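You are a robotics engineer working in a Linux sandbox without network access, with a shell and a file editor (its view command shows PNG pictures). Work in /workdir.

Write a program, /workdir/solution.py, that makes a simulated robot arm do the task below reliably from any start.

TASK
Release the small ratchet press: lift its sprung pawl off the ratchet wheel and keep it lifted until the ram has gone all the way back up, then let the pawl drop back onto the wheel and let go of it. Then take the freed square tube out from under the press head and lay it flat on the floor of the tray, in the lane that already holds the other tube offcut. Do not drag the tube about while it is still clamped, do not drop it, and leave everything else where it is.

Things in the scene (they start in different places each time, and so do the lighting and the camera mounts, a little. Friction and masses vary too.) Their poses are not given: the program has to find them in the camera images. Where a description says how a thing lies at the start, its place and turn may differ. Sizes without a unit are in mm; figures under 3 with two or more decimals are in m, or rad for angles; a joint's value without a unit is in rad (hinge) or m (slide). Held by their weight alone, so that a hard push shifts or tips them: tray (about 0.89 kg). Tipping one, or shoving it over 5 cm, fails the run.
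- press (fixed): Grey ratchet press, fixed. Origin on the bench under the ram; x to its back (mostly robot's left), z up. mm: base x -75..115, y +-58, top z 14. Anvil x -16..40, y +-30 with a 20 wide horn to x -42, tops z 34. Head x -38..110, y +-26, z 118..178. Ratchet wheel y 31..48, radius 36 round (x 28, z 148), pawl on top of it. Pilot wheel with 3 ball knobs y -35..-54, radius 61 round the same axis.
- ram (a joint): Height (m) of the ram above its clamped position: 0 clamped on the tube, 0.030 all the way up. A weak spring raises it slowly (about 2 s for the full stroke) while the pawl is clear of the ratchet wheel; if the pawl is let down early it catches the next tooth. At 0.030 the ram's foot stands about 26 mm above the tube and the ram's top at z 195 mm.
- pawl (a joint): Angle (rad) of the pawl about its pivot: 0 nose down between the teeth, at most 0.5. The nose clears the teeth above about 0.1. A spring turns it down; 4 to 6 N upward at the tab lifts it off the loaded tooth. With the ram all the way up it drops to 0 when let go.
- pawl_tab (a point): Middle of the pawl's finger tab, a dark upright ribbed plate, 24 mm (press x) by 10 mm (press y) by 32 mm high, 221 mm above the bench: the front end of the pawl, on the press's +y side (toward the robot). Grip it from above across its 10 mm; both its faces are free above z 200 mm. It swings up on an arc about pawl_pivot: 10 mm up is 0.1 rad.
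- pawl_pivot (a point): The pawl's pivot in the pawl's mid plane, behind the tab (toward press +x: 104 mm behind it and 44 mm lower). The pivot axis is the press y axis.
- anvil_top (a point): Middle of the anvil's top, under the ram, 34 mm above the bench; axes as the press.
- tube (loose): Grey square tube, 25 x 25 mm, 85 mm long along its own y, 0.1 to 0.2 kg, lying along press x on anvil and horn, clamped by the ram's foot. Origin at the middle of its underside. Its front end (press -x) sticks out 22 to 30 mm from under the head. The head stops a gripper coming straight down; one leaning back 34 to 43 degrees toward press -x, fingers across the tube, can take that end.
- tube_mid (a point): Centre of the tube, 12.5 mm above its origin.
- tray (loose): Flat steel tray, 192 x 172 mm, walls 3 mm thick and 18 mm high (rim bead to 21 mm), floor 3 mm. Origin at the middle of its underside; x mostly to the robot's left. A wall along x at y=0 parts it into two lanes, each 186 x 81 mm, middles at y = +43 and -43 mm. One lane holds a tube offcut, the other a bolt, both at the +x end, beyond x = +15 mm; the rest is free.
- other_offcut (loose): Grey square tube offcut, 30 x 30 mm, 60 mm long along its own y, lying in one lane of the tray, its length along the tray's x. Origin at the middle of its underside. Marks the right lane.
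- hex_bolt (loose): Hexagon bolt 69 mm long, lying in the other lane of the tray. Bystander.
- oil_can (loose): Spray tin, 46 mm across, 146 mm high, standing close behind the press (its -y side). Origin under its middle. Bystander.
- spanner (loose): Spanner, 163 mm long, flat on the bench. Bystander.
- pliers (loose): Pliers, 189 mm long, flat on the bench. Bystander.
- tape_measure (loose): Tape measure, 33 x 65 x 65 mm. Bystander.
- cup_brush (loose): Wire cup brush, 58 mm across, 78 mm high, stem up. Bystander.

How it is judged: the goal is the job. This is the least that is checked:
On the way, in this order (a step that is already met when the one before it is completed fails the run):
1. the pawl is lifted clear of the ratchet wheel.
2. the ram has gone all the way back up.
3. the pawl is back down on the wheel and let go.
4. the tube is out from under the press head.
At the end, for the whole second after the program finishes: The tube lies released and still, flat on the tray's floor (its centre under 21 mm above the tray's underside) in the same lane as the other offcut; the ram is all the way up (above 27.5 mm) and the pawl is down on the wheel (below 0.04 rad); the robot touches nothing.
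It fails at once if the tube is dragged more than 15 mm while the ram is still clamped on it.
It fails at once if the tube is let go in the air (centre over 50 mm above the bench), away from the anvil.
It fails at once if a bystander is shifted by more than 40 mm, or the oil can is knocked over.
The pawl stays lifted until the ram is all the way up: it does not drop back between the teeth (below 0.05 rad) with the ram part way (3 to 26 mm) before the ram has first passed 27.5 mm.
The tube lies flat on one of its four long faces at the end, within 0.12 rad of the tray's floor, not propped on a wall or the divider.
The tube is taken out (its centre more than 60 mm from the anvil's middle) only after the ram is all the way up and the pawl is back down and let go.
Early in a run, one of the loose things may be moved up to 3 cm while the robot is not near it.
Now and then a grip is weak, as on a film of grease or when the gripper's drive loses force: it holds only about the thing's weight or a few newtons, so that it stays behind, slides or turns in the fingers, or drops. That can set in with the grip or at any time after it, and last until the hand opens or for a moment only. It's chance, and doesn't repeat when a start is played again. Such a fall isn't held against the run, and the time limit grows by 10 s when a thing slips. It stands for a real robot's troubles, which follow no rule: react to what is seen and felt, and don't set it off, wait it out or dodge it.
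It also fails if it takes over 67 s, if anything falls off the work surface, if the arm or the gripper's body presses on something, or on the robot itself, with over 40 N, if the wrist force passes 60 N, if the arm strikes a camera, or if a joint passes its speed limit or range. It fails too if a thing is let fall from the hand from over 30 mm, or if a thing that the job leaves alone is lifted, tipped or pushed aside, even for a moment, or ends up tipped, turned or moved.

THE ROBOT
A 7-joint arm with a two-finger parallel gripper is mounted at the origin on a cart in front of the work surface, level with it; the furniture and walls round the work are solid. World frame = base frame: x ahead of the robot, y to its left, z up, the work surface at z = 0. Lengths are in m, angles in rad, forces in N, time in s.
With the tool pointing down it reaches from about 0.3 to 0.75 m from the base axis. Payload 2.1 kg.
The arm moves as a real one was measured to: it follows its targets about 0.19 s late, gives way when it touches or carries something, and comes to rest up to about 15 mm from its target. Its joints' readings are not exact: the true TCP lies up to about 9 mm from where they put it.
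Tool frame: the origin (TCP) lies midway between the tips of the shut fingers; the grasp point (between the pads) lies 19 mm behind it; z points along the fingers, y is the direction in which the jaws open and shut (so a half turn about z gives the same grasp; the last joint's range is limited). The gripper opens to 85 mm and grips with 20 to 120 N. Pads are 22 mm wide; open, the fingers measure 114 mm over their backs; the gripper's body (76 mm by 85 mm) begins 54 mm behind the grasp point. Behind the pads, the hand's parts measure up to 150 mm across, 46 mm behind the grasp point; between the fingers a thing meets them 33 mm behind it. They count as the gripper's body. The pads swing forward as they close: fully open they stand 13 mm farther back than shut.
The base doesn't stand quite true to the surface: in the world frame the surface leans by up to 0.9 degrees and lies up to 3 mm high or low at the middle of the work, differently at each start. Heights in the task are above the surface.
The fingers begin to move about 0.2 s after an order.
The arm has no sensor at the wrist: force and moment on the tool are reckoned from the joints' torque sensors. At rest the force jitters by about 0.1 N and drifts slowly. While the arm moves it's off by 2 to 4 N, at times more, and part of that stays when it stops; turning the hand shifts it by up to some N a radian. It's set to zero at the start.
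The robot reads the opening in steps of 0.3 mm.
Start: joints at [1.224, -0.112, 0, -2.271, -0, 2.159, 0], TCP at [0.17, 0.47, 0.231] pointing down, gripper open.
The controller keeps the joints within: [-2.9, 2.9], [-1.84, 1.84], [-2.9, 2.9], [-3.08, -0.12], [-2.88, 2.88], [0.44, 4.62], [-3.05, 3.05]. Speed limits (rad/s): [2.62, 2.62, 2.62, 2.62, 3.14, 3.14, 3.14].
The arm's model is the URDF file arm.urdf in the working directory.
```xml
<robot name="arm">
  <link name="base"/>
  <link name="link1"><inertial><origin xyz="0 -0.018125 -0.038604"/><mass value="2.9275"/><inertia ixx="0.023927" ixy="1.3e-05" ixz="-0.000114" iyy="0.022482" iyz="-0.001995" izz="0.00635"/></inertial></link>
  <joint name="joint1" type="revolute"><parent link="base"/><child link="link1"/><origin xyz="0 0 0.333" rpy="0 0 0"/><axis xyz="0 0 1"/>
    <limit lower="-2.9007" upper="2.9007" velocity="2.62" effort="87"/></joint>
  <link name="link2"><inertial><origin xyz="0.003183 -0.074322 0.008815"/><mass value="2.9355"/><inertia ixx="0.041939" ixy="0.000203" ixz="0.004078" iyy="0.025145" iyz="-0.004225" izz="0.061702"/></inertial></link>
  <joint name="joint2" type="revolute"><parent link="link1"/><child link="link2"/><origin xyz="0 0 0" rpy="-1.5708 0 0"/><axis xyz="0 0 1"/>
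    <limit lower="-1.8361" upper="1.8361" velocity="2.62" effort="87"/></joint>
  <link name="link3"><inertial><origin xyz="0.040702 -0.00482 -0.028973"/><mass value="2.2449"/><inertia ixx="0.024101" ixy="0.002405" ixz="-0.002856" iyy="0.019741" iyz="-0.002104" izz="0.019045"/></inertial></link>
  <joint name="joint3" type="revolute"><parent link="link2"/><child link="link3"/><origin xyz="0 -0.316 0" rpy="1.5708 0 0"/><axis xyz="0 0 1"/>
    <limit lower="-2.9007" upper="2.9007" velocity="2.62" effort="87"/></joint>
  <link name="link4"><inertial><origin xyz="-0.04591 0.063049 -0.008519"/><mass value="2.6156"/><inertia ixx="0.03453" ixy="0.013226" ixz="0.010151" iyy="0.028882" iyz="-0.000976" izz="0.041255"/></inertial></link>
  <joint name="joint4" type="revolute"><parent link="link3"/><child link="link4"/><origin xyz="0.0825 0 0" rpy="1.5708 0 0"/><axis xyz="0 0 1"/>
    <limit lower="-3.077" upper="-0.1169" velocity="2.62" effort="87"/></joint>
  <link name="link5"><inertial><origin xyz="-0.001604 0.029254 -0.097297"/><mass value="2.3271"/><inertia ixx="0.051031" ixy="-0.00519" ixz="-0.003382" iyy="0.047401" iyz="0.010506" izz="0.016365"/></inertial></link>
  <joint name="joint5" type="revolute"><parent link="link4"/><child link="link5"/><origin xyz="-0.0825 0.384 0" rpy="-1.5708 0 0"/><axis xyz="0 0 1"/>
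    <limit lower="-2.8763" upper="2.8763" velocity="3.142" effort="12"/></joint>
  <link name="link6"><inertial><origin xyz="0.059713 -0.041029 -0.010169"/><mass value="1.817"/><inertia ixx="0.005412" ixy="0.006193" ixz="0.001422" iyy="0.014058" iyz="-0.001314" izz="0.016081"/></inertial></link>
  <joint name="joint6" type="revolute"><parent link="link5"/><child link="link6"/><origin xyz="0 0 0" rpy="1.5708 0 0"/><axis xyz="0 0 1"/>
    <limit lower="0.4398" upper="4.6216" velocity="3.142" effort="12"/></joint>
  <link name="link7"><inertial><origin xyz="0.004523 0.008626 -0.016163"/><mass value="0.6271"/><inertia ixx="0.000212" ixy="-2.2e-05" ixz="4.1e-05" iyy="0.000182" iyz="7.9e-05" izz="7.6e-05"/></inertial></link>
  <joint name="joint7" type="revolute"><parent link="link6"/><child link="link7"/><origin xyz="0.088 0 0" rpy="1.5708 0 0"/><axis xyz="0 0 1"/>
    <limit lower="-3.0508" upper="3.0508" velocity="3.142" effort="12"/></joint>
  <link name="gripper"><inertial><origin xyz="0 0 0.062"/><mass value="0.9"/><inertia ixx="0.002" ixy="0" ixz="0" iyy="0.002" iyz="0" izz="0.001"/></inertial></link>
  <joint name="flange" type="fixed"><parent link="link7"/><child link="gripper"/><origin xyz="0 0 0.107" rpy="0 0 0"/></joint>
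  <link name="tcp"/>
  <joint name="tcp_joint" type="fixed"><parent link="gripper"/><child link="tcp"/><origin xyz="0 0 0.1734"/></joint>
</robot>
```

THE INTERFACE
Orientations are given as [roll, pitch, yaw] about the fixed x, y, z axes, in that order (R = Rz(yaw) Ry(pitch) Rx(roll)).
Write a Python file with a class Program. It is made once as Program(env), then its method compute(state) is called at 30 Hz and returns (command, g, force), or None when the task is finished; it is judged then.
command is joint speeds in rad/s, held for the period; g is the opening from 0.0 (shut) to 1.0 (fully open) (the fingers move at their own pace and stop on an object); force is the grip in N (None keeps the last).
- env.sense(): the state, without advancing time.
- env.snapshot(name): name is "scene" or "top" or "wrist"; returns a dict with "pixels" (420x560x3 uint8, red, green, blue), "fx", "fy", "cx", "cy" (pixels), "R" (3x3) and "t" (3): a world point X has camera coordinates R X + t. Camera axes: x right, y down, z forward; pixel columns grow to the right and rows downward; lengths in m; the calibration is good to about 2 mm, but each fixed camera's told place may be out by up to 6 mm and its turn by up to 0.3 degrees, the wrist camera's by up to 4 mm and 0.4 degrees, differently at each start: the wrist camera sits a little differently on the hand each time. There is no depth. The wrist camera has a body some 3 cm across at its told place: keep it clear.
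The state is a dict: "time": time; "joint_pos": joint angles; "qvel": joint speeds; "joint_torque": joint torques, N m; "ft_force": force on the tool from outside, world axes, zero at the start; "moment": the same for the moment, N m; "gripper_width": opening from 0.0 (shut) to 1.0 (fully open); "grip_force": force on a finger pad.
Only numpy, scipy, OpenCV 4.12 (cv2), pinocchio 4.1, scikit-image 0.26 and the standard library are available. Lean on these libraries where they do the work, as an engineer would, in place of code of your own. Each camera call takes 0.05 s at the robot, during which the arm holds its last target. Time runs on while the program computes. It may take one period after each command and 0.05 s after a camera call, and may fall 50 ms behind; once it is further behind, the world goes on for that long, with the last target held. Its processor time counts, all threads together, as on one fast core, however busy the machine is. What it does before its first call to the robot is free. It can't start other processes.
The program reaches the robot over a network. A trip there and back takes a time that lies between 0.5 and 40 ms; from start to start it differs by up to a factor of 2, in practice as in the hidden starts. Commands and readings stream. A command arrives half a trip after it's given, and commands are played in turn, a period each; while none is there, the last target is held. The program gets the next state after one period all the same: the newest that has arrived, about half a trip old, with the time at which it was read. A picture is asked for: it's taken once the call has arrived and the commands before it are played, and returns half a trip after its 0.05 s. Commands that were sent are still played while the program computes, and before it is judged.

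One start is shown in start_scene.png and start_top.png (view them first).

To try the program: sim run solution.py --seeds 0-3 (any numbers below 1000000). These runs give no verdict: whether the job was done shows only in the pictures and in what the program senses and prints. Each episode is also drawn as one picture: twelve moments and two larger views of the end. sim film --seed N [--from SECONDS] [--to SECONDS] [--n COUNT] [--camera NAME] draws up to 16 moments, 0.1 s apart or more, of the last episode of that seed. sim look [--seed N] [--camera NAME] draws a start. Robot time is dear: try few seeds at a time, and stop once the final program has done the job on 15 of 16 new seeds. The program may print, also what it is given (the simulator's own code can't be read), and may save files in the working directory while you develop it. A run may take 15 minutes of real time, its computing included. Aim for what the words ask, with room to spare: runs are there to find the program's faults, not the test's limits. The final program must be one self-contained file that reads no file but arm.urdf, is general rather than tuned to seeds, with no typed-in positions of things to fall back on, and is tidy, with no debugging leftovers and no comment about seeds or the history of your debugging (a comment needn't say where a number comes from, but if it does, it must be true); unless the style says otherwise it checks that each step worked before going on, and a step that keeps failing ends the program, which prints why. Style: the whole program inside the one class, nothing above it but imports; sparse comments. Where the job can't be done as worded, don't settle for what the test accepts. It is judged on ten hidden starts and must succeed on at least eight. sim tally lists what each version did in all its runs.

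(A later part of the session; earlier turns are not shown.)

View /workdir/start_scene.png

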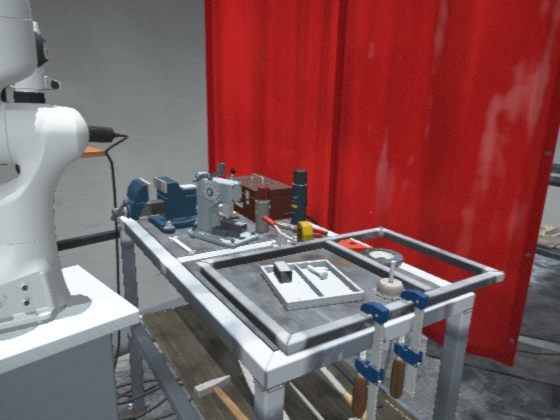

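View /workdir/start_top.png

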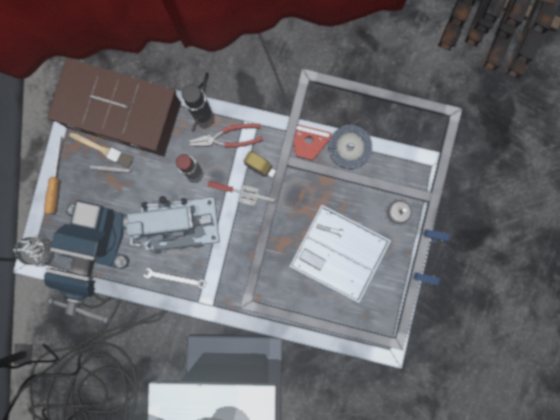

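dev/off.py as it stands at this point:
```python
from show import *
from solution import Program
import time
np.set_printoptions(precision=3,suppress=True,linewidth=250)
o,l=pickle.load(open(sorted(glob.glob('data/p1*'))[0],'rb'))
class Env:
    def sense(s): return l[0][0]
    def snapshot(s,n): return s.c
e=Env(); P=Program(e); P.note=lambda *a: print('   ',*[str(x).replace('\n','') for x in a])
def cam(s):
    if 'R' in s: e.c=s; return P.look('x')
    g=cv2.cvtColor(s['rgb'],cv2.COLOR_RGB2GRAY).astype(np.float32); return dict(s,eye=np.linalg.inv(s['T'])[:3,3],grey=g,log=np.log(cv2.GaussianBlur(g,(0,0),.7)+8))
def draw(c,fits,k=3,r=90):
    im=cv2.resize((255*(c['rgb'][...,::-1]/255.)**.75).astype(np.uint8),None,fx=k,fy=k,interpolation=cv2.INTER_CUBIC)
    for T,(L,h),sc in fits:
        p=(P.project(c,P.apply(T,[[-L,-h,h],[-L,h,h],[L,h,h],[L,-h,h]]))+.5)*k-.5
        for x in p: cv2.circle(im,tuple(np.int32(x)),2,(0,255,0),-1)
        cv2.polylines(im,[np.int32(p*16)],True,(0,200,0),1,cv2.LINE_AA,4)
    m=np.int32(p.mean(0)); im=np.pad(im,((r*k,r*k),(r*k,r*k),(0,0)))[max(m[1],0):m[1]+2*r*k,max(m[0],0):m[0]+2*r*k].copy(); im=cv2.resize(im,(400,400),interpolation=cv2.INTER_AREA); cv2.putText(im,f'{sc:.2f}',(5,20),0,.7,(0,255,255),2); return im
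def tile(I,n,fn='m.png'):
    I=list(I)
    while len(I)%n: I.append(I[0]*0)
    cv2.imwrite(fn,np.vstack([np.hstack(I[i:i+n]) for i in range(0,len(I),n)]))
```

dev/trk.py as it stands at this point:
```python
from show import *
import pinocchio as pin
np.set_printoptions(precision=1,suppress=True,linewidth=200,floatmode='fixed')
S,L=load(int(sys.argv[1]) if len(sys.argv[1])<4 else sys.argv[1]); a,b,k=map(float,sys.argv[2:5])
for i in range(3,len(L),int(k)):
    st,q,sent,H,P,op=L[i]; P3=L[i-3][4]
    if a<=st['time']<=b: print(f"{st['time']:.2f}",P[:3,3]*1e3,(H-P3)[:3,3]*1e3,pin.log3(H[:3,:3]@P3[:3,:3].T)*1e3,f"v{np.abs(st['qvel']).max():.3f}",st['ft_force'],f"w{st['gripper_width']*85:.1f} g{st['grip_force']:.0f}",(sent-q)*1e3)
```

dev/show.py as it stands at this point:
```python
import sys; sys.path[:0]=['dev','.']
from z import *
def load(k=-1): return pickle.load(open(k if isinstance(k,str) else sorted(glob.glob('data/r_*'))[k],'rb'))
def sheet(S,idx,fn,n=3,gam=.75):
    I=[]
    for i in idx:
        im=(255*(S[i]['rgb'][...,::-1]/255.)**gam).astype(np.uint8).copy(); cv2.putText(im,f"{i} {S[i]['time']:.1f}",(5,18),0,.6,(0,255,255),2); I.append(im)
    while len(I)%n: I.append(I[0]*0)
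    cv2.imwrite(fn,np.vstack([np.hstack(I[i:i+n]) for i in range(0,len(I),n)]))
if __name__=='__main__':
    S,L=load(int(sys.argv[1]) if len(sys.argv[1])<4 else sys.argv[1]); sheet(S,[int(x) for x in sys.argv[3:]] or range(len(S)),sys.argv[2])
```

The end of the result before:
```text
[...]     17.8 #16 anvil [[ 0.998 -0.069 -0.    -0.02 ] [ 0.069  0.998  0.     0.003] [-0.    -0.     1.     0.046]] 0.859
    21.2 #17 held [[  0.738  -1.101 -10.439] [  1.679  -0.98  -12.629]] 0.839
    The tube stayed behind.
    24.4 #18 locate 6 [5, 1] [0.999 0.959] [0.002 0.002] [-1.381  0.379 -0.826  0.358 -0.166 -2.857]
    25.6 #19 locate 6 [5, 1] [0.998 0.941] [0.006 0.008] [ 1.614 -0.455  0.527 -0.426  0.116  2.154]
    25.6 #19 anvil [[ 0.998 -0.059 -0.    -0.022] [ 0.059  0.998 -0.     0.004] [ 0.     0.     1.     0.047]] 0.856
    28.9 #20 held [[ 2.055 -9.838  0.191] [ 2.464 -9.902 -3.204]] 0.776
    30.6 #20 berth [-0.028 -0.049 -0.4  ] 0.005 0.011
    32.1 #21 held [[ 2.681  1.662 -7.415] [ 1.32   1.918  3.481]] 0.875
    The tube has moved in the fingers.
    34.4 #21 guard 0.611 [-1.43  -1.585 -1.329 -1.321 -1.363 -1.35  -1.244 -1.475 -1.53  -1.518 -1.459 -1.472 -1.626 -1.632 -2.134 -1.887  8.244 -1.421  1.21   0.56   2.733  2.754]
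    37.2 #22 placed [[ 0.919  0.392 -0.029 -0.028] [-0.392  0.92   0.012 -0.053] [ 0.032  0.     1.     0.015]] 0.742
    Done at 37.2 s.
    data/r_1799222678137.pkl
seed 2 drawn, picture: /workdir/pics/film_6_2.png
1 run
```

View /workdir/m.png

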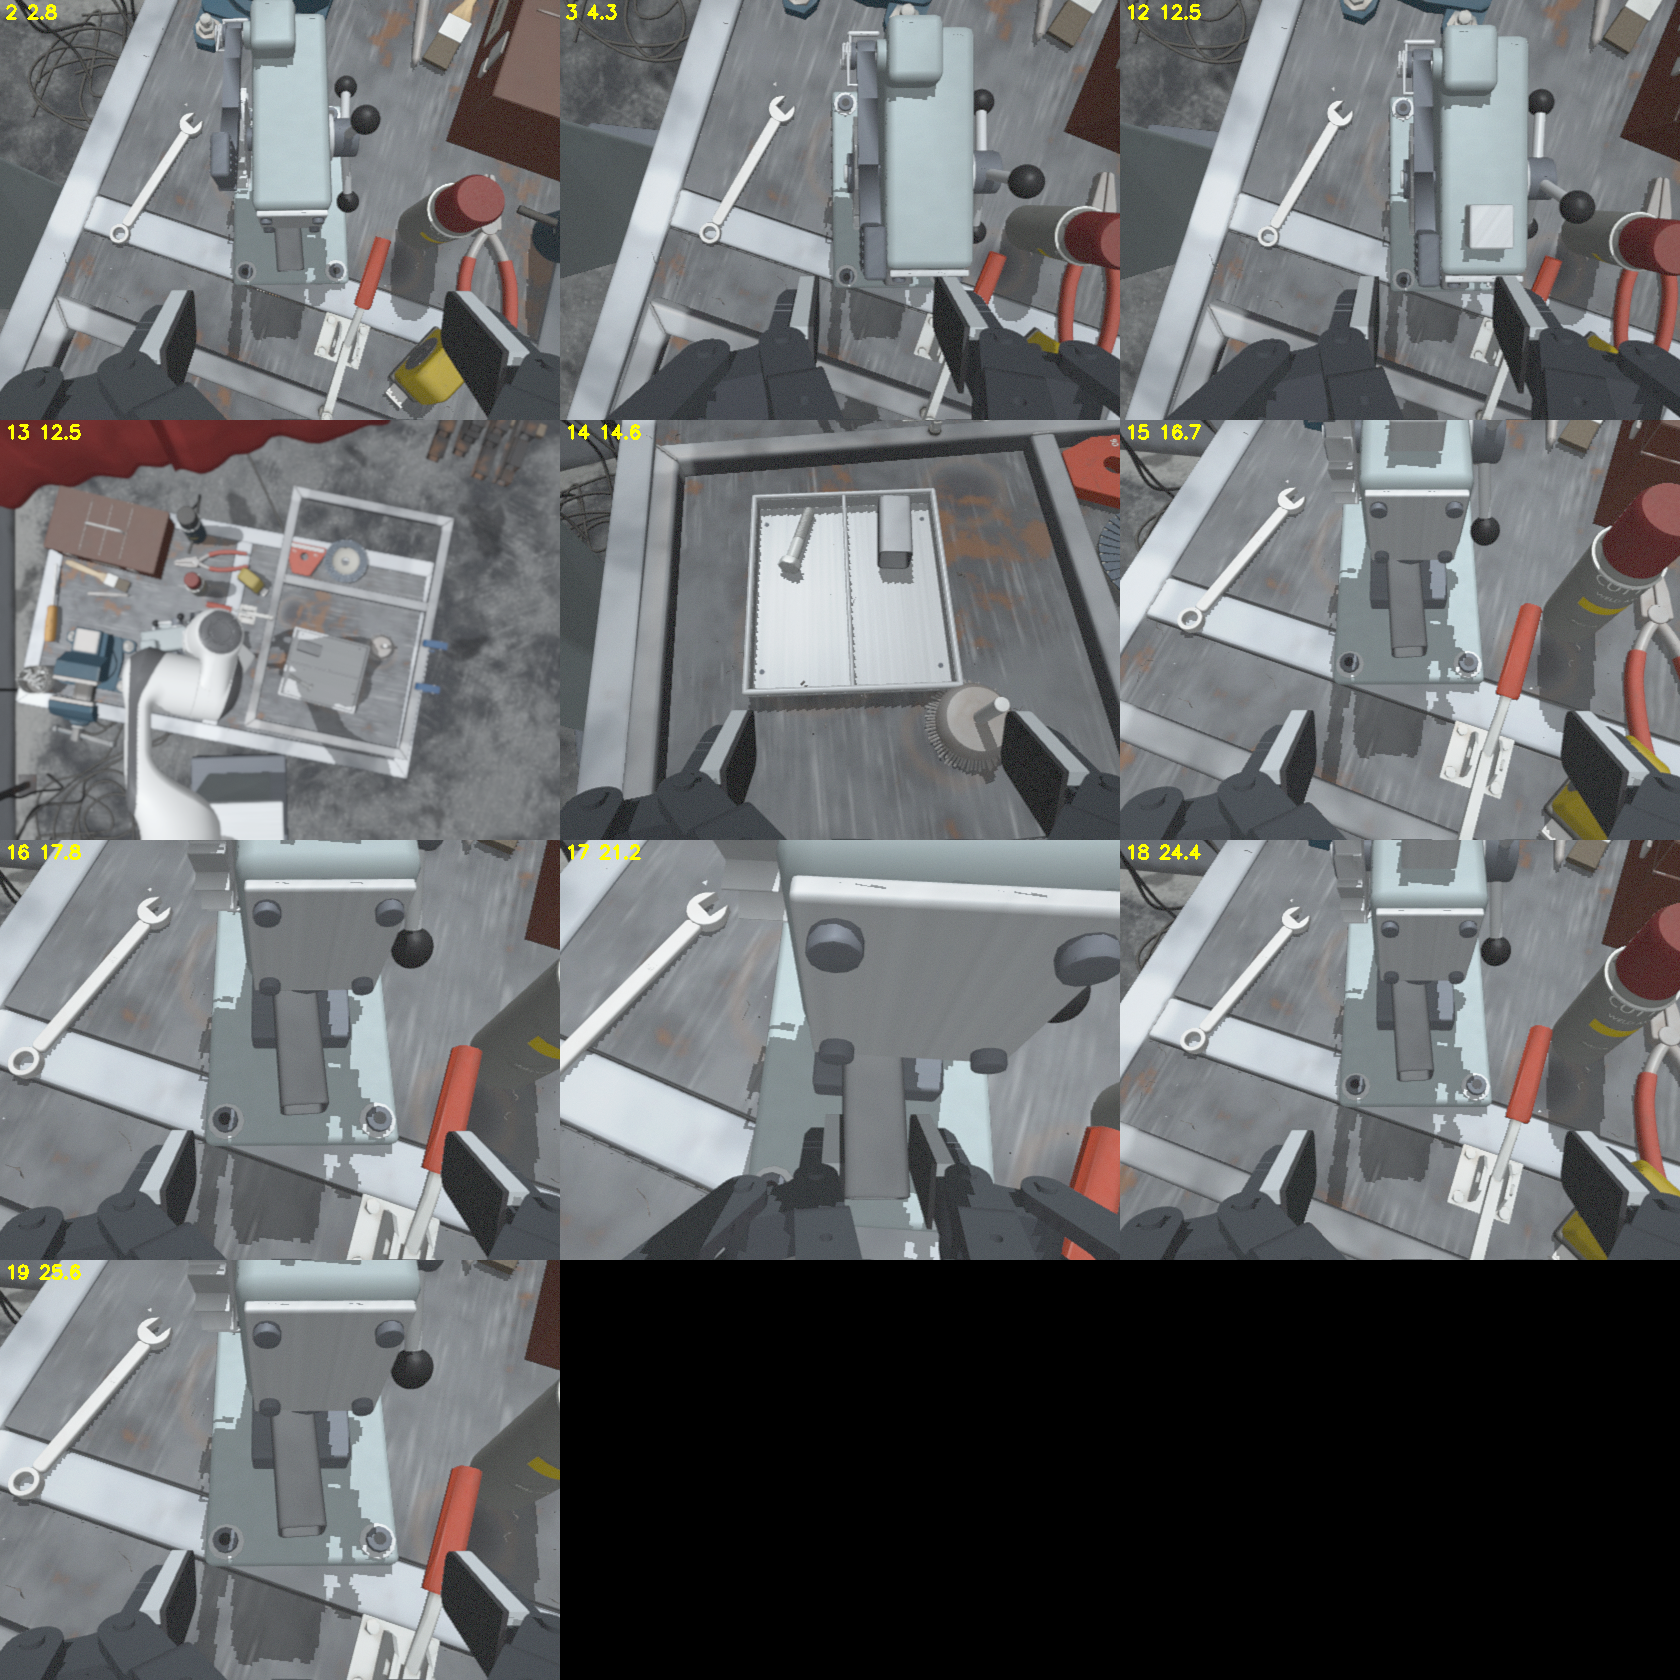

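```bash
cd /workdir; cat > dev/fits.py <<'E'
from off import *
I=[]
for k in sys.argv[1:]:
  S,L=load(int(k))
  for s in S:
    for a,(T,sc) in s['fits']: I.append(draw(cam(s),[(T,a[2],sc)],r=130 if s['held'] is not None else 90))
tile(I,5)
E
python3 dev/fits.py -1; python3 dev/trk.py -1 19 22.5 3 | cut -c1-120;echo; python3 dev/trk.py -1 27 36 3 | cut -c1-120;  python3 -c "
import sys; sys.path.insert(0,'dev')
from show import *
S,L=load(-1)
cv2.imwrite('m2.png',np.vstack([zoom(S[16]['rgb'],200,245,410,310,8,1),zoom(S[2]['rgb'],200,245,410,310,8,1)]))"
```

View /workdir/m.png

View /workdir/m2.png

```text
19.07 [571.4 -15.1  60.0] [ 0.4 -1.8  2.4] [ 0.2 -0.4 -3.4] v0.121 [-2.2 -0.6 -0.1] w46.1 g0 [ 13.5   7.4 -10.5  -7.6  3
19.17 [570.9 -11.1  55.1] [ 0.3 -1.6  2.0] [ 0.1 -0.3 -3.1] v0.100 [-2.3  0.4 -0.5] w46.1 g0 [ 10.6   3.7 -10.3  -7.6  3
19.27 [570.5  -8.7  52.0] [ 0.3 -1.4  1.6] [ 0.0 -0.3 -2.5] v0.072 [-1.8 -0.0  0.1] w46.1 g0 [  7.9   1.0  -9.9  -6.9  3
19.37 [570.4  -7.6  50.6] [ 0.3 -1.0  1.1] [-0.0 -0.3 -1.9] v0.044 [-1.4 -0.4 -0.1] w46.1 g0 [  6.4   0.4  -9.1  -4.9  2
19.47 [570.4  -7.5  50.4] [ 0.3 -0.7  0.6] [-0.2 -0.3 -1.1] v0.018 [-0.9 -0.1 -0.3] w46.1 g0 [  5.3  -5.6  -7.6  -9.2  2
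19.57 [570.4  -7.5  50.4] [ 0.2 -0.6  0.4] [-0.3  0.1 -0.7] v0.001 [-1.6 -0.1 -0.4] w46.1 g0 [  7.0  -4.4  -7.7 -11.1  2
19.67 [570.4  -7.5  50.4] [ 0.2 -0.5  0.4] [-0.3  0.2 -0.7] v0.001 [-1.5 -0.5 -0.1] w46.1 g0 [  7.3  -4.4  -7.9 -11.1  2
19.77 [570.4  -7.5  50.4] [ 0.1 -0.4  0.3] [-0.2  0.4 -0.4] v0.004 [-1.2 -0.3 -0.2] w46.1 g0 [  6.0  -3.3  -7.2  -9.2  2
19.87 [570.4  -7.5  50.4] [ 0.0 -0.2  0.3] [-0.2  0.5 -0.2] v0.002 [-1.5 -0.2 -0.3] w46.1 g0 [  4.7  -2.8  -6.1  -8.4  2
19.97 [570.4  -7.5  50.4] [ 0.0 -0.2  0.3] [-0.2  0.5 -0.2] v0.001 [-1.4 -0.2 -0.5] w38.8 g0 [  4.5  -2.7  -6.1  -8.2  2
20.07 [570.4  -7.5  50.4] [ 0.0 -0.2  0.3] [-0.2  0.4 -0.2] v0.064 [-0.6 -2.3  6.2] w24.2 g20 [  5.0  -1.5  -5.9  -7.9  
20.17 [570.4  -7.5  50.4] [ 0.4 -0.3  0.6] [-0.3 -0.6 -1.0] v0.005 [-1.8 -0.8  0.3] w22.7 g81 [  2.9   1.3  -5.0  -2.7  
20.27 [570.4  -7.5  50.4] [ 0.4 -0.3  0.6] [-0.3 -0.6 -1.0] v0.001 [-1.8 -0.3  0.2] w22.7 g81 [  2.6   0.3  -5.0  -3.5  
20.37 [570.4  -7.4  51.0] [ 0.4 -0.3  0.6] [-0.3 -0.6 -1.0] v0.001 [-1.9 -0.3  0.3] w22.7 g81 [  0.6 -22.3  -3.3 -17.9  
20.47 [570.3  -7.4  52.7] [ 0.4 -0.3  0.0] [-0.3 -0.6 -1.0] v0.000 [-1.7 -0.3  0.1] w22.7 g81 [ -2.0 -28.2  -0.8 -21.3 -
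20.57 [570.2  -7.4  55.4] [ 0.5 -0.3 -1.7] [-0.4 -0.7 -1.0] v0.003 [-1.7 -0.4 -1.6] w22.7 g81 [ -4.4 -33.4   1.1 -23.3 -
20.67 [570.2  -7.4  58.3] [ 0.5 -0.3 -4.0] [-0.4 -1.1 -1.0] v0.024 [-1.7 -0.5 -2.1] w24.2 g30 [ -6.0 -34.2   2.2 -22.3 -
20.77 [570.1  -7.4  60.4] [ 0.5  0.1 -4.7] [ 0.8 -2.1  0.2] v0.059 [-1.7 -0.3 -2.0] w24.5 g12 [ -7.0 -28.3   2.7 -19.6 -
20.87 [570.1  -7.4  61.3] [ 0.6  0.9 -3.1] [ 3.2 -3.1  1.9] v0.065 [-1.9 -0.8 -1.9] w24.5 g12 [ -7.9 -23.0   2.8 -17.6 -
20.97 [570.1  -7.4  61.4] [ 0.6  1.2 -1.5] [ 3.6 -2.6  0.9] v0.038 [-1.8 -0.2 -1.4] w24.5 g11 [ -8.5 -24.8   2.8 -15.8 -
21.07 [570.1  -7.4  61.4] [ 0.3  0.8 -1.1] [ 1.8 -1.3  0.2] v0.023 [-1.8  0.5 -1.7] w24.5 g10 [ -9.5 -25.6   3.4 -12.3 -
21.17 [570.1  -7.4  61.4] [ 0.1  0.4 -1.1] [ 0.6 -0.5  0.3] v0.010 [-1.9  0.3 -1.6] w24.5 g10 [-11.8 -25.3   6.1 -12.1 -
21.32 [570.1  -7.4  60.8] [ 0.2  0.3 -0.4] [ 0.1 -0.6  0.5] v0.008 [-1.9  0.5 -1.9] w24.2 g12 [-10.9   3.1   6.7   4.3  
21.43 [570.1  -7.4  59.1] [0.2 0.3 0.3] [ 0.1 -0.7  0.5] v0.003 [-1.8  0.5 -2.0] w24.2 g12 [ -8.9  11.1   3.9  10.8  16.
21.52 [570.2  -7.4  56.4] [-0.0  0.3  1.7] [ 0.2 -0.2  0.5] v0.013 [-1.9  0.3 -1.5] w24.2 g12 [ -6.7  14.9   2.2  13.4  
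21.62 [570.3  -7.4  53.5] [-0.5  0.4  3.5] [0.5 1.4 0.5] v0.017 [-1.2  0.0  0.7] w24.2 g13 [ -5.1  17.3   1.0  14.1  19.
21.73 [570.3  -7.4  51.4] [-0.7  0.2  4.9] [-0.3  2.2 -0.4] v0.042 [-1.2  0.1  1.5] w24.2 g15 [ -3.8  15.5   0.5  13.5  
21.82 [570.4  -7.5  50.5] [-0.7 -0.5  4.6] [-2.4  2.0 -1.5] v0.049 [-1.0 -0.4  1.5] w24.2 g17 [ -3.4  13.0   0.7  13.4  
21.93 [570.4  -7.5  50.4] [-0.8 -0.8  3.1] [-3.1  0.8 -0.7] v0.040 [-1.1 -1.0  0.9] w24.5 g12 [ -2.8  15.0   0.8  16.0  
22.02 [570.4  -7.5  50.4] [-0.8 -0.8  1.8] [-2.2 -0.1 -0.3] v0.022 [-1.3 -1.8  0.9] w24.5 g12 [ -2.8  17.3   0.2  20.7  
22.12 [570.4  -7.5  50.4] [-0.8 -0.7  1.2] [-1.5 -0.3 -0.1] v0.008 [-1.2 -1.4  1.0] w24.5 g12 [ -2.8  20.3   0.6  24.3  
22.23 [570.4  -7.5  50.4] [-0.9 -0.6  0.6] [-1.3  0.5 -0.0] v0.020 [-1.0 -1.0  0.1] w36.5 g0 [ -2.4  19.4   0.9  25.7  2
22.32 [570.4  -7.5  50.4] [-1.1 -0.6 -0.3] [-1.0  1.8 -0.0] v0.024 [-1.4 -1.1  0.1] w42.0 g0 [ -2.2  16.1   1.3  23.9  2
22.43 [570.4  -7.5  50.4] [-0.7 -0.6 -0.7] [-0.7  1.8 -0.3] v0.016 [-1.4 -1.3 -0.4] w42.0 g0 [ -1.8   0.5   1.7   7.8  2

27.04 [569.2  -8.2  51.0] [ 0.3 -1.2  1.4] [ 0.1 -0.3 -2.2] v0.067 [-2.1 -1.1  0.0] w46.1 g0 [  6.2  -0.3  -8.1  -7.8  3
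27.14 [569.1  -7.5  50.1] [ 0.3 -0.9  0.9] [ 0.0 -0.3 -1.7] v0.035 [-2.1 -0.9 -0.5] w46.1 g0 [  5.7   0.2  -7.9  -4.2  2
27.24 [569.1  -7.4  50.1] [ 0.3 -0.7  0.5] [-0.2 -0.2 -1.1] v0.011 [-2.0 -0.9 -0.4] w46.1 g0 [  6.5  -4.1  -8.2  -8.0  2
27.34 [569.1  -7.4  50.1] [ 0.2 -0.5  0.4] [-0.2 -0.0 -0.8] v0.002 [-2.1 -1.1  0.1] w46.1 g0 [  7.6  -3.4  -8.5  -9.3  2
27.44 [569.1  -7.4  50.1] [ 0.2 -0.5  0.4] [-0.2  0.0 -0.7] v0.003 [-2.2 -1.3 -0.1] w46.1 g0 [  7.6  -3.0  -8.5  -9.2  2
27.54 [569.1  -7.4  50.1] [ 0.2 -0.2  0.4] [-0.2  0.1 -0.3] v0.004 [-2.1 -1.2  0.2] w46.1 g0 [  6.4  -3.0  -7.9  -9.0  2
27.64 [569.1  -7.4  50.1] [ 0.2 -0.1  0.4] [-0.1  0.1 -0.0] v0.001 [-2.0 -1.1  0.2] w46.1 g0 [  5.3  -2.7  -6.8  -8.7  2
27.74 [569.1  -7.4  50.1] [ 0.2 -0.1  0.4] [-0.2  0.1 -0.1] v0.000 [-2.0 -1.0  0.2] w34.1 g0 [  5.1  -2.7  -6.6  -8.7  2
27.84 [569.1  -7.4  50.1] [ 0.4 -0.1  0.7] [-0.1 -0.6 -0.7] v0.012 [-1.4 -1.9 -0.2] w22.7 g81 [  3.9   1.3  -5.3  -5.1  
27.94 [569.1  -7.4  50.1] [ 0.5 -0.2  0.7] [-0.2 -0.7 -0.9] v0.003 [-2.4 -1.5  1.2] w22.7 g81 [  3.1   0.9  -5.1  -4.1  
28.04 [569.1  -7.4  50.1] [ 0.5 -0.2  0.7] [-0.2 -0.7 -0.9] v0.001 [-2.2 -1.7  1.2] w22.7 g81 [  2.9  -8.4  -5.4  -9.9  
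28.14 [569.1  -7.4  51.1] [ 0.5 -0.2  0.6] [-0.2 -0.7 -0.9] v0.001 [-2.3 -1.4  1.4] w22.7 g81 [  0.6 -24.5  -3.2 -19.4 -
28.24 [569.0  -7.4  53.2] [ 0.5 -0.2 -0.3] [-0.2 -0.8 -0.9] v0.001 [-2.4 -1.3  0.6] w22.7 g81 [ -2.0 -30.1  -1.2 -22.4 -
28.34 [569.0  -7.4  56.1] [ 0.6 -0.2 -2.4] [-0.2 -0.8 -0.9] v0.007 [-2.1 -1.5 -1.1] w22.7 g81 [ -4.5 -34.4   0.5 -23.5 -
28.44 [568.9  -7.4  58.8] [ 0.5 -0.2 -4.6] [-0.3 -1.3 -0.9] v0.033 [-2.2 -1.3 -2.0] w22.7 g81 [ -5.9 -33.5   1.3 -21.3 -
28.54 [568.8  -7.3  60.5] [ 0.5  0.2 -5.0] [ 0.7 -2.7  0.2] v0.059 [-1.7 -1.6 -2.3] w22.7 g81 [ -6.8 -27.6   1.5 -17.9 -
28.64 [568.8  -7.3  61.1] [ 0.5  0.8 -3.4] [ 2.8 -3.1  1.3] v0.055 [-1.2 -1.2 -1.5] w22.7 g81 [ -7.9 -24.0   2.1 -15.8 -
28.74 [568.8  -7.3  61.1] [ 0.4  0.7 -1.8] [ 2.1 -1.6  1.0] v0.039 [-1.0 -1.3 -1.3] w22.7 g81 [-10.3 -27.8   5.0 -17.6 -
28.84 [568.8  -7.3  61.1] [ 0.1  0.2 -1.5] [ 0.4 -0.3  0.7] v0.015 [-0.9 -1.5 -1.1] w22.7 g81 [-12.1 -30.9   7.0 -18.6 -
29.00 [568.8  -7.4  61.1] [ 0.1  0.2 -1.3] [-0.1 -0.1  0.4] v0.010 [-1.0 -1.2 -1.5] w22.7 g81 [-15.0 -28.7   7.8 -14.7 -
29.10 [568.7  -8.2  61.1] [ 0.3  0.2 -0.6] [-0.1 -0.7  0.4] v0.013 [-0.8 -1.3 -1.4] w22.7 g81 [-20.8 -18.5   7.7  -1.0 -
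29.20 [568.4 -10.4  61.1] [ 0.3  0.8 -0.1] [ 0.2 -0.8  0.4] v0.016 [-1.0 -1.3 -1.1] w22.7 g81 [-25.6  -2.2   8.0  15.9 -
29.30 [567.7 -14.6  61.2] [-0.1  1.3 -0.2] [-0.2  0.8  0.1] v0.047 [-1.4 -1.1 -1.5] w22.7 g81 [-29.0   1.7   8.6  21.3 -
29.40 [566.8 -20.7  61.4] [-0.6  1.6 -0.5] [-1.3  3.0 -2.3] v0.082 [-1.9  0.0 -1.2] w22.7 g81 [-31.7   4.1   9.2  26.7 -
29.50 [565.6 -28.5  61.6] [-1.1  2.1 -0.6] [-1.9  4.1 -4.0] v0.112 [-2.1 -0.4 -0.8] w22.7 g81 [-33.7   8.7   9.8  32.8 -
29.60 [564.2 -37.7  61.8] [-1.0  2.7  0.0] [-1.8  2.5 -3.1] v0.140 [-2.4  0.3 -1.2] w22.7 g81 [-34.7  14.9  10.4  37.7 -
29.70 [562.7 -47.7  62.1] [-0.8  3.2  1.2] [-1.6  0.7 -2.0] v0.162 [-1.3  0.1 -1.7] w22.7 g81 [-34.2  20.8  10.8  42.2 -
29.80 [561.1 -57.9  64.7] [-0.8  3.5  1.6] [-1.5  0.4 -1.4] v0.174 [-2.2 -0.4 -1.1] w22.7 g81 [-33.7 -42.7  10.0  12.1 -
29.90 [559.4 -67.7  75.2] [-0.8  3.5 -0.8] [-1.2  0.9 -1.1] v0.179 [-2.6 -0.3 -4.0] w22.7 g81 [-31.0 -42.0  12.1  15.3 -
30.00 [557.7 -76.4  87.8] [-0.4  3.4 -4.6] [-0.2  1.3 -0.0] v0.273 [-2.8 -0.7 -2.6] w22.7 g81 [-27.7 -21.8  12.9  20.2 -
30.10 [556.4 -83.6  97.0] [ 0.7  2.8 -4.7] [ 1.0 -1.6  3.0] v0.284 [-1.3 -0.3 -2.3] w22.7 g81 [-23.7  -4.3  13.4  22.3 -
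30.20 [555.5 -89.0 101.5] [ 1.0  2.1 -2.9] [ 1.2 -2.4  3.5] v0.200 [-1.5  0.0 -1.1] w22.7 g81 [-20.0  -1.3  13.3  20.6 -
30.30 [554.9 -92.5 103.0] [ 0.4  1.6 -1.9] [ 1.0 -0.8  2.6] v0.101 [-1.8 -0.1 -1.0] w22.7 g81 [-17.7  -6.7  12.9  17.3 -
30.40 [554.6 -94.2 103.3] [-0.2  1.3 -1.9] [0.9 0.9 1.5] v0.050 [-1.9 -0.2 -1.6] w22.7 g81 [-16.6 -11.7  12.7  14.9 -24.
30.50 [554.6 -94.7 103.3] [-0.3  1.0 -1.5] [0.7 1.5 0.7] v0.021 [-2.2 -0.3 -1.8] w22.7 g81 [-16.4 -14.8  12.1   9.9 -18.
30.60 [554.6 -94.9 103.4] [ 0.1  0.6 -0.7] [0.6 0.4 0.2] v0.011 [-2.0 -0.1 -1.8] w22.7 g81 [-22.3 -25.0  12.3  -9.3  -2.
30.70 [554.7 -98.3 104.5] [ 0.3  0.6 -0.1] [ 0.1 -0.7  0.9] v0.010 [-2.1  0.1 -1.9] w22.7 g81 [-38.0 -37.2  11.9 -24.0  
30.80 [ 555.0 -108.0  107.5] [ 0.1  1.8 -0.3] [-0.7  0.3  6.8] v0.081 [-1.5  1.1 -2.2] w22.7 g81 [-53.6 -46.9  12.7 -31.
30.90 [ 555.1 -125.1  112.6] [-0.6  3.1 -1.0] [-2.6  4.4 17.1] v0.214 [-1.5  0.9 -1.5] w22.7 g81 [-64.7 -53.4  14.1 -41.
31.00 [ 554.1 -149.6  118.9] [-0.4  4.6 -1.2] [-2.3  5.9 25.8] v0.353 [-1.6  0.8 -1.6] w22.7 g81 [-70.8 -53.0  15.5 -49.
31.10 [ 551.2 -180.1  124.2] [ 0.8  6.4 -1.2] [-0.9  3.7 30.7] v0.466 [-1.3  0.8 -1.8] w22.7 g81 [-72.3 -44.7  16.9 -51.
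31.20 [ 545.7 -214.0  126.0] [ 1.7  8.2 -1.1] [-0.2  2.0 34.7] v0.546 [-0.5  0.6 -1.4] w22.7 g81 [-68.5 -33.0  18.2 -50.
31.30 [ 537.6 -248.3  123.1] [ 2.2  9.6 -0.3] [-0.0  1.6 37.8] v0.578 [-0.7  0.5 -0.6] w22.7 g81 [-60.1 -24.6  19.1 -48.
31.40 [ 528.0 -279.6  116.9] [ 2.6 10.0  0.8] [ 0.0  1.4 38.3] v0.561 [-1.6  1.3 -1.0] w22.7 g81 [-48.3  -5.3  19.9 -28.
31.50 [ 518.5 -305.3  109.7] [2.6 9.7 1.7] [-0.2  1.0 35.3] v0.496 [-1.5 -0.6 -1.9] w22.7 g81 [-34.5  -5.8  19.8 -21.5  
31.60 [ 510.7 -323.5  104.0] [2.1 8.7 2.5] [-0.5  0.4 29.5] v0.391 [-2.2 -0.1 -1.8] w22.7 g81 [-21.6  -7.9  19.3 -15.6  
31.70 [ 506.0 -333.8  100.6] [1.5 7.0 2.5] [-0.7  0.1 21.9] v0.264 [-2.6 -0.1 -1.3] w22.7 g81 [-12.2  -6.3  18.2  -4.9  
31.80 [ 504.2 -337.4   99.4] [0.9 5.0 2.0] [-0.7  0.1 14.0] v0.138 [-2.3  0.6 -2.4] w22.7 g81 [-9.7  2.6 16.8 13.1 24.9 
31.90 [ 504.1 -337.7   99.3] [0.6 3.1 1.4] [-0.4  0.0  7.5] v0.039 [-2.2  0.8 -2.1] w22.7 g81 [-17.2   6.3  15.8  15.4  
32.00 [ 504.1 -337.7   99.3] [0.4 2.3 1.1] [-0.5 -0.0  4.9] v0.006 [-2.3  1.3 -1.7] w22.7 g81 [-19.7   8.9  15.9  18.2  
32.10 [ 504.1 -337.7   99.3] [0.2 1.9 0.9] [-0.7  0.1  4.1] v0.012 [-2.1  1.4 -2.0] w22.7 g81 [-20.1  10.8  15.9  21.0  
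32.26 [ 504.1 -337.7   98.9] [-0.8  0.7  0.3] [-0.0  0.8  1.4] v0.015 [-2.0  1.5 -2.0] w22.7 g81 [-12.6  17.0  11.6  22.
32.36 [ 504.1 -337.7   97.0] [-1.2  0.4  0.2] [0.5 1.1 0.2] v0.016 [-1.9  1.2 -1.7] w22.7 g81 [ -5.6  26.6   5.7  27.4  
32.46 [ 504.2 -337.8   92.6] [-0.8  0.1  1.0] [ 0.7  1.0 -2.6] v0.043 [-2.6  1.2 -1.2] w22.7 g81 [ -2.5  35.4   3.7  32.
32.56 [ 504.3 -337.9   85.6] [-0.7 -0.3  2.1] [ 1.2  1.9 -5.3] v0.095 [-3.0  0.4 -0.8] w22.7 g81 [ -1.5  41.6   3.6  35.
32.66 [ 504.4 -338.1   76.3] [-0.4 -0.4  3.0] [ 0.9  1.6 -4.4] v0.150 [-2.0  0.3 -1.0] w22.7 g81 [ -1.6  45.0   3.6  37.
32.76 [ 504.5 -338.3   65.4] [-0.1 -0.0  3.5] [ 0.5  0.9 -2.4] v0.194 [-2.4  0.7 -0.6] w22.7 g81 [ -2.2  45.8   3.6  40.
32.86 [ 504.6 -338.5   54.1] [0.1 0.2 3.7] [ 0.3  0.5 -1.3] v0.222 [-1.7  1.3 -0.8] w22.7 g81 [ -2.3  44.0   3.7  40.8  
32.96 [ 504.7 -338.6   43.3] [0.1 0.1 3.8] [ 0.2  0.3 -1.1] v0.231 [-2.2  0.7 -1.2] w22.7 g81 [ -2.2  39.4   3.9  39.4  
33.06 [ 504.8 -338.8   34.0] [ 0.1 -0.1  3.6] [ 0.1  0.1 -1.1] v0.221 [-1.7  0.3 -0.2] w22.7 g81 [ -2.4  32.0   4.0  36.
33.16 [ 504.9 -338.9   26.9] [ 0.1 -0.2  3.1] [ 0.1  0.0 -0.9] v0.191 [-2.7  0.1 -1.7] w22.7 g81 [ -3.4  23.4   4.4  31.
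33.26 [ 504.9 -339.0   22.5] [ 0.2 -0.1  2.3] [ 0.2  0.0 -0.8] v0.143 [-2.5 -0.3 -1.4] w22.7 g81 [ -5.9  15.7   6.2  26.
33.36 [ 505.0 -339.0   20.6] [ 0.3 -0.2  1.5] [ 0.2  0.0 -0.6] v0.085 [-2.3  0.4 -1.5] w22.7 g81 [ -9.4   9.7   9.3  20.
33.46 [ 505.0 -339.0   20.3] [ 0.2 -0.3  0.8] [ 0.2 -0.1 -0.6] v0.031 [-2.2  0.4 -1.9] w22.7 g81 [-10.1  -4.8  10.5   0.
33.56 [ 505.0 -339.0   20.3] [ 0.0 -0.3  0.4] [ 0.2  0.2 -0.4] v0.002 [-2.2  0.7 -1.9] w22.7 g81 [ -9.0   1.5   9.4   4.
33.66 [ 505.0 -339.0   20.3] [ 0.0 -0.2  0.4] [ 0.2  0.2 -0.4] v0.001 [-2.1  0.5 -1.5] w22.7 g81 [ -8.4   1.6   9.2   4.
33.76 [ 505.0 -339.0   20.2] [ 0.0 -0.2  0.4] [ 0.2  0.2 -0.4] v0.001 [-2.4  0.2 -1.3] w22.7 g81 [ -7.9   7.1   9.0   9.
33.86 [ 505.0 -339.0   19.8] [ 0.0 -0.2  0.5] [ 0.2  0.2 -0.4] v0.001 [-2.4  0.5 -1.4] w22.7 g81 [ -6.8  15.1   8.1  18.
33.96 [ 505.0 -339.1   18.8] [-0.1 -0.1  0.6] [0.2 0.3 0.1] v0.013 [-2.1  0.1 -1.5] w22.7 g81 [ -5.6  19.7   7.0  25.4  
34.06 [ 505.0 -339.1   17.3] [-0.3 -0.1  0.4] [ 0.1  0.2 -0.0] v0.025 [-1.6  0.3 -1.5] w22.7 g81 [ -4.0  21.2   5.6  27.
34.16 [ 505.0 -339.1   15.4] [-0.3 -0.0  0.3] [ 0.2 -0.1 -0.3] v0.036 [-2.0  0.2 -2.1] w22.7 g81 [ -3.7  21.8   5.3  28.
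34.26 [ 505.0 -339.1   13.3] [ 0.3 -0.2  1.3] [ 0.2 -1.4 -1.0] v0.026 [-1.8  0.2 -1.4] w22.7 g81 [ -4.3  26.1   5.6  28.
34.36 [ 505.1 -339.2   11.1] [ 1.0 -0.6  3.3] [-0.0 -2.8 -1.4] v0.020 [-2.5  0.4  2.7] w22.7 g81 [ -3.8  28.2   5.4  28.
34.46 [ 505.0 -339.1   13.3] [ 1.5 -0.7  5.5] [ 0.3 -4.4 -2.1] v0.023 [-2.5  0.2  4.2] w22.7 g82 [ -8.8   6.1  10.7   5.
34.56 [ 505.0 -339.1   13.3] [ 1.6 -0.7  3.3] [ 0.2 -4.8 -2.1] v0.002 [-2.1  0.2  3.5] w22.7 g82 [ -8.8   5.9  10.7   5.
34.66 [ 505.0 -339.1   13.3] [ 1.6 -0.7  3.3] [ 0.2 -4.8 -2.1] v0.001 [-2.3  0.2  3.6] w22.7 g82 [ -8.7   6.1  10.7   5.
34.76 [ 505.0 -339.1   13.3] [ 1.5 -0.6  2.9] [ 0.5 -4.3 -2.2] v0.019 [-1.7  0.4 -0.7] w30.0 g0 [ -8.9   3.0  10.7   4.6
34.86 [ 505.0 -339.1   13.3] [ 1.1 -0.2  1.8] [ 1.8 -3.0 -2.2] v0.013 [-1.6 -0.2 -0.8] w41.7 g0 [ -8.9   2.1  10.7   4.5
34.96 [ 505.0 -339.1   13.3] [ 1.0 -0.1  1.5] [ 2.1 -2.6 -2.2] v0.003 [-1.6 -0.3 -0.6] w42.0 g0 [ -8.8   3.0  10.8   4.3
35.06 [ 505.0 -339.1   13.5] [ 1.0 -0.2  1.5] [ 1.9 -2.6 -2.3] v0.002 [-1.8 -0.4 -0.5] w42.0 g0 [ -9.2 -21.6  11.3 -13.9
35.16 [ 505.0 -339.1   16.4] [ 1.0 -0.2  1.2] [ 1.9 -2.6 -2.3] v0.001 [-1.9 -0.4 -0.7] w42.0 g0 [-16.5 -41.7  12.2 -21.5
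35.26 [ 504.9 -339.0   23.3] [ 1.3 -0.5 -0.8] [ 0.9 -3.6 -2.3] v0.037 [-1.1 -0.1 -1.2] w42.0 g0 [-19.7 -57.0  14.4 -31.9
35.36 [ 504.8 -338.8   33.5] [ 2.6 -1.7 -3.3] [-3.0 -7.2 -1.0] v0.134 [-1.4 -0.4 -2.2] w42.0 g0 [-21.4 -59.7  14.9 -36.3
35.46 [ 504.7 -338.6   44.6] [ 3.1 -1.6 -4.6] [-4.3 -6.8  1.3] v0.228 [-2.2  0.2 -1.5] w42.0 g0 [-23.5 -49.3  15.1 -32.0
35.56 [ 504.6 -338.5   54.0] [ 2.7 -0.7 -4.4] [-3.0 -3.6  2.0] v0.253 [-1.6  0.1 -1.2] w42.0 g0 [-23.8 -33.4  15.3 -24.6
35.66 [ 504.5 -338.4   59.6] [ 1.7 -0.3 -3.4] [-1.9 -1.7  1.3] v0.198 [-0.8  0.6 -0.3] w42.0 g0 [-22.1 -20.5  15.4 -18.1
35.76 [ 504.5 -338.3   61.2] [ 0.7 -0.4 -2.2] [-1.1 -1.1  0.3] v0.107 [-0.8  0.9 -0.6] w42.0 g0 [-18.5 -17.4  13.1 -15.2
35.86 [ 504.4 -338.5   61.5] [-0.0 -0.2 -1.3] [-0.5 -0.8  0.0] v0.024 [-0.7  0.8 -0.0] w42.0 g0 [-25.3 -26.7  13.9 -10.0
35.96 [ 503.0 -340.1   64.4] [-0.0  0.1 -1.4] [-0.0 -0.7  0.1] v0.006 [-0.6  0.7 -0.8] w42.0 g0 [-35.0 -36.4  13.7  -3.0
```

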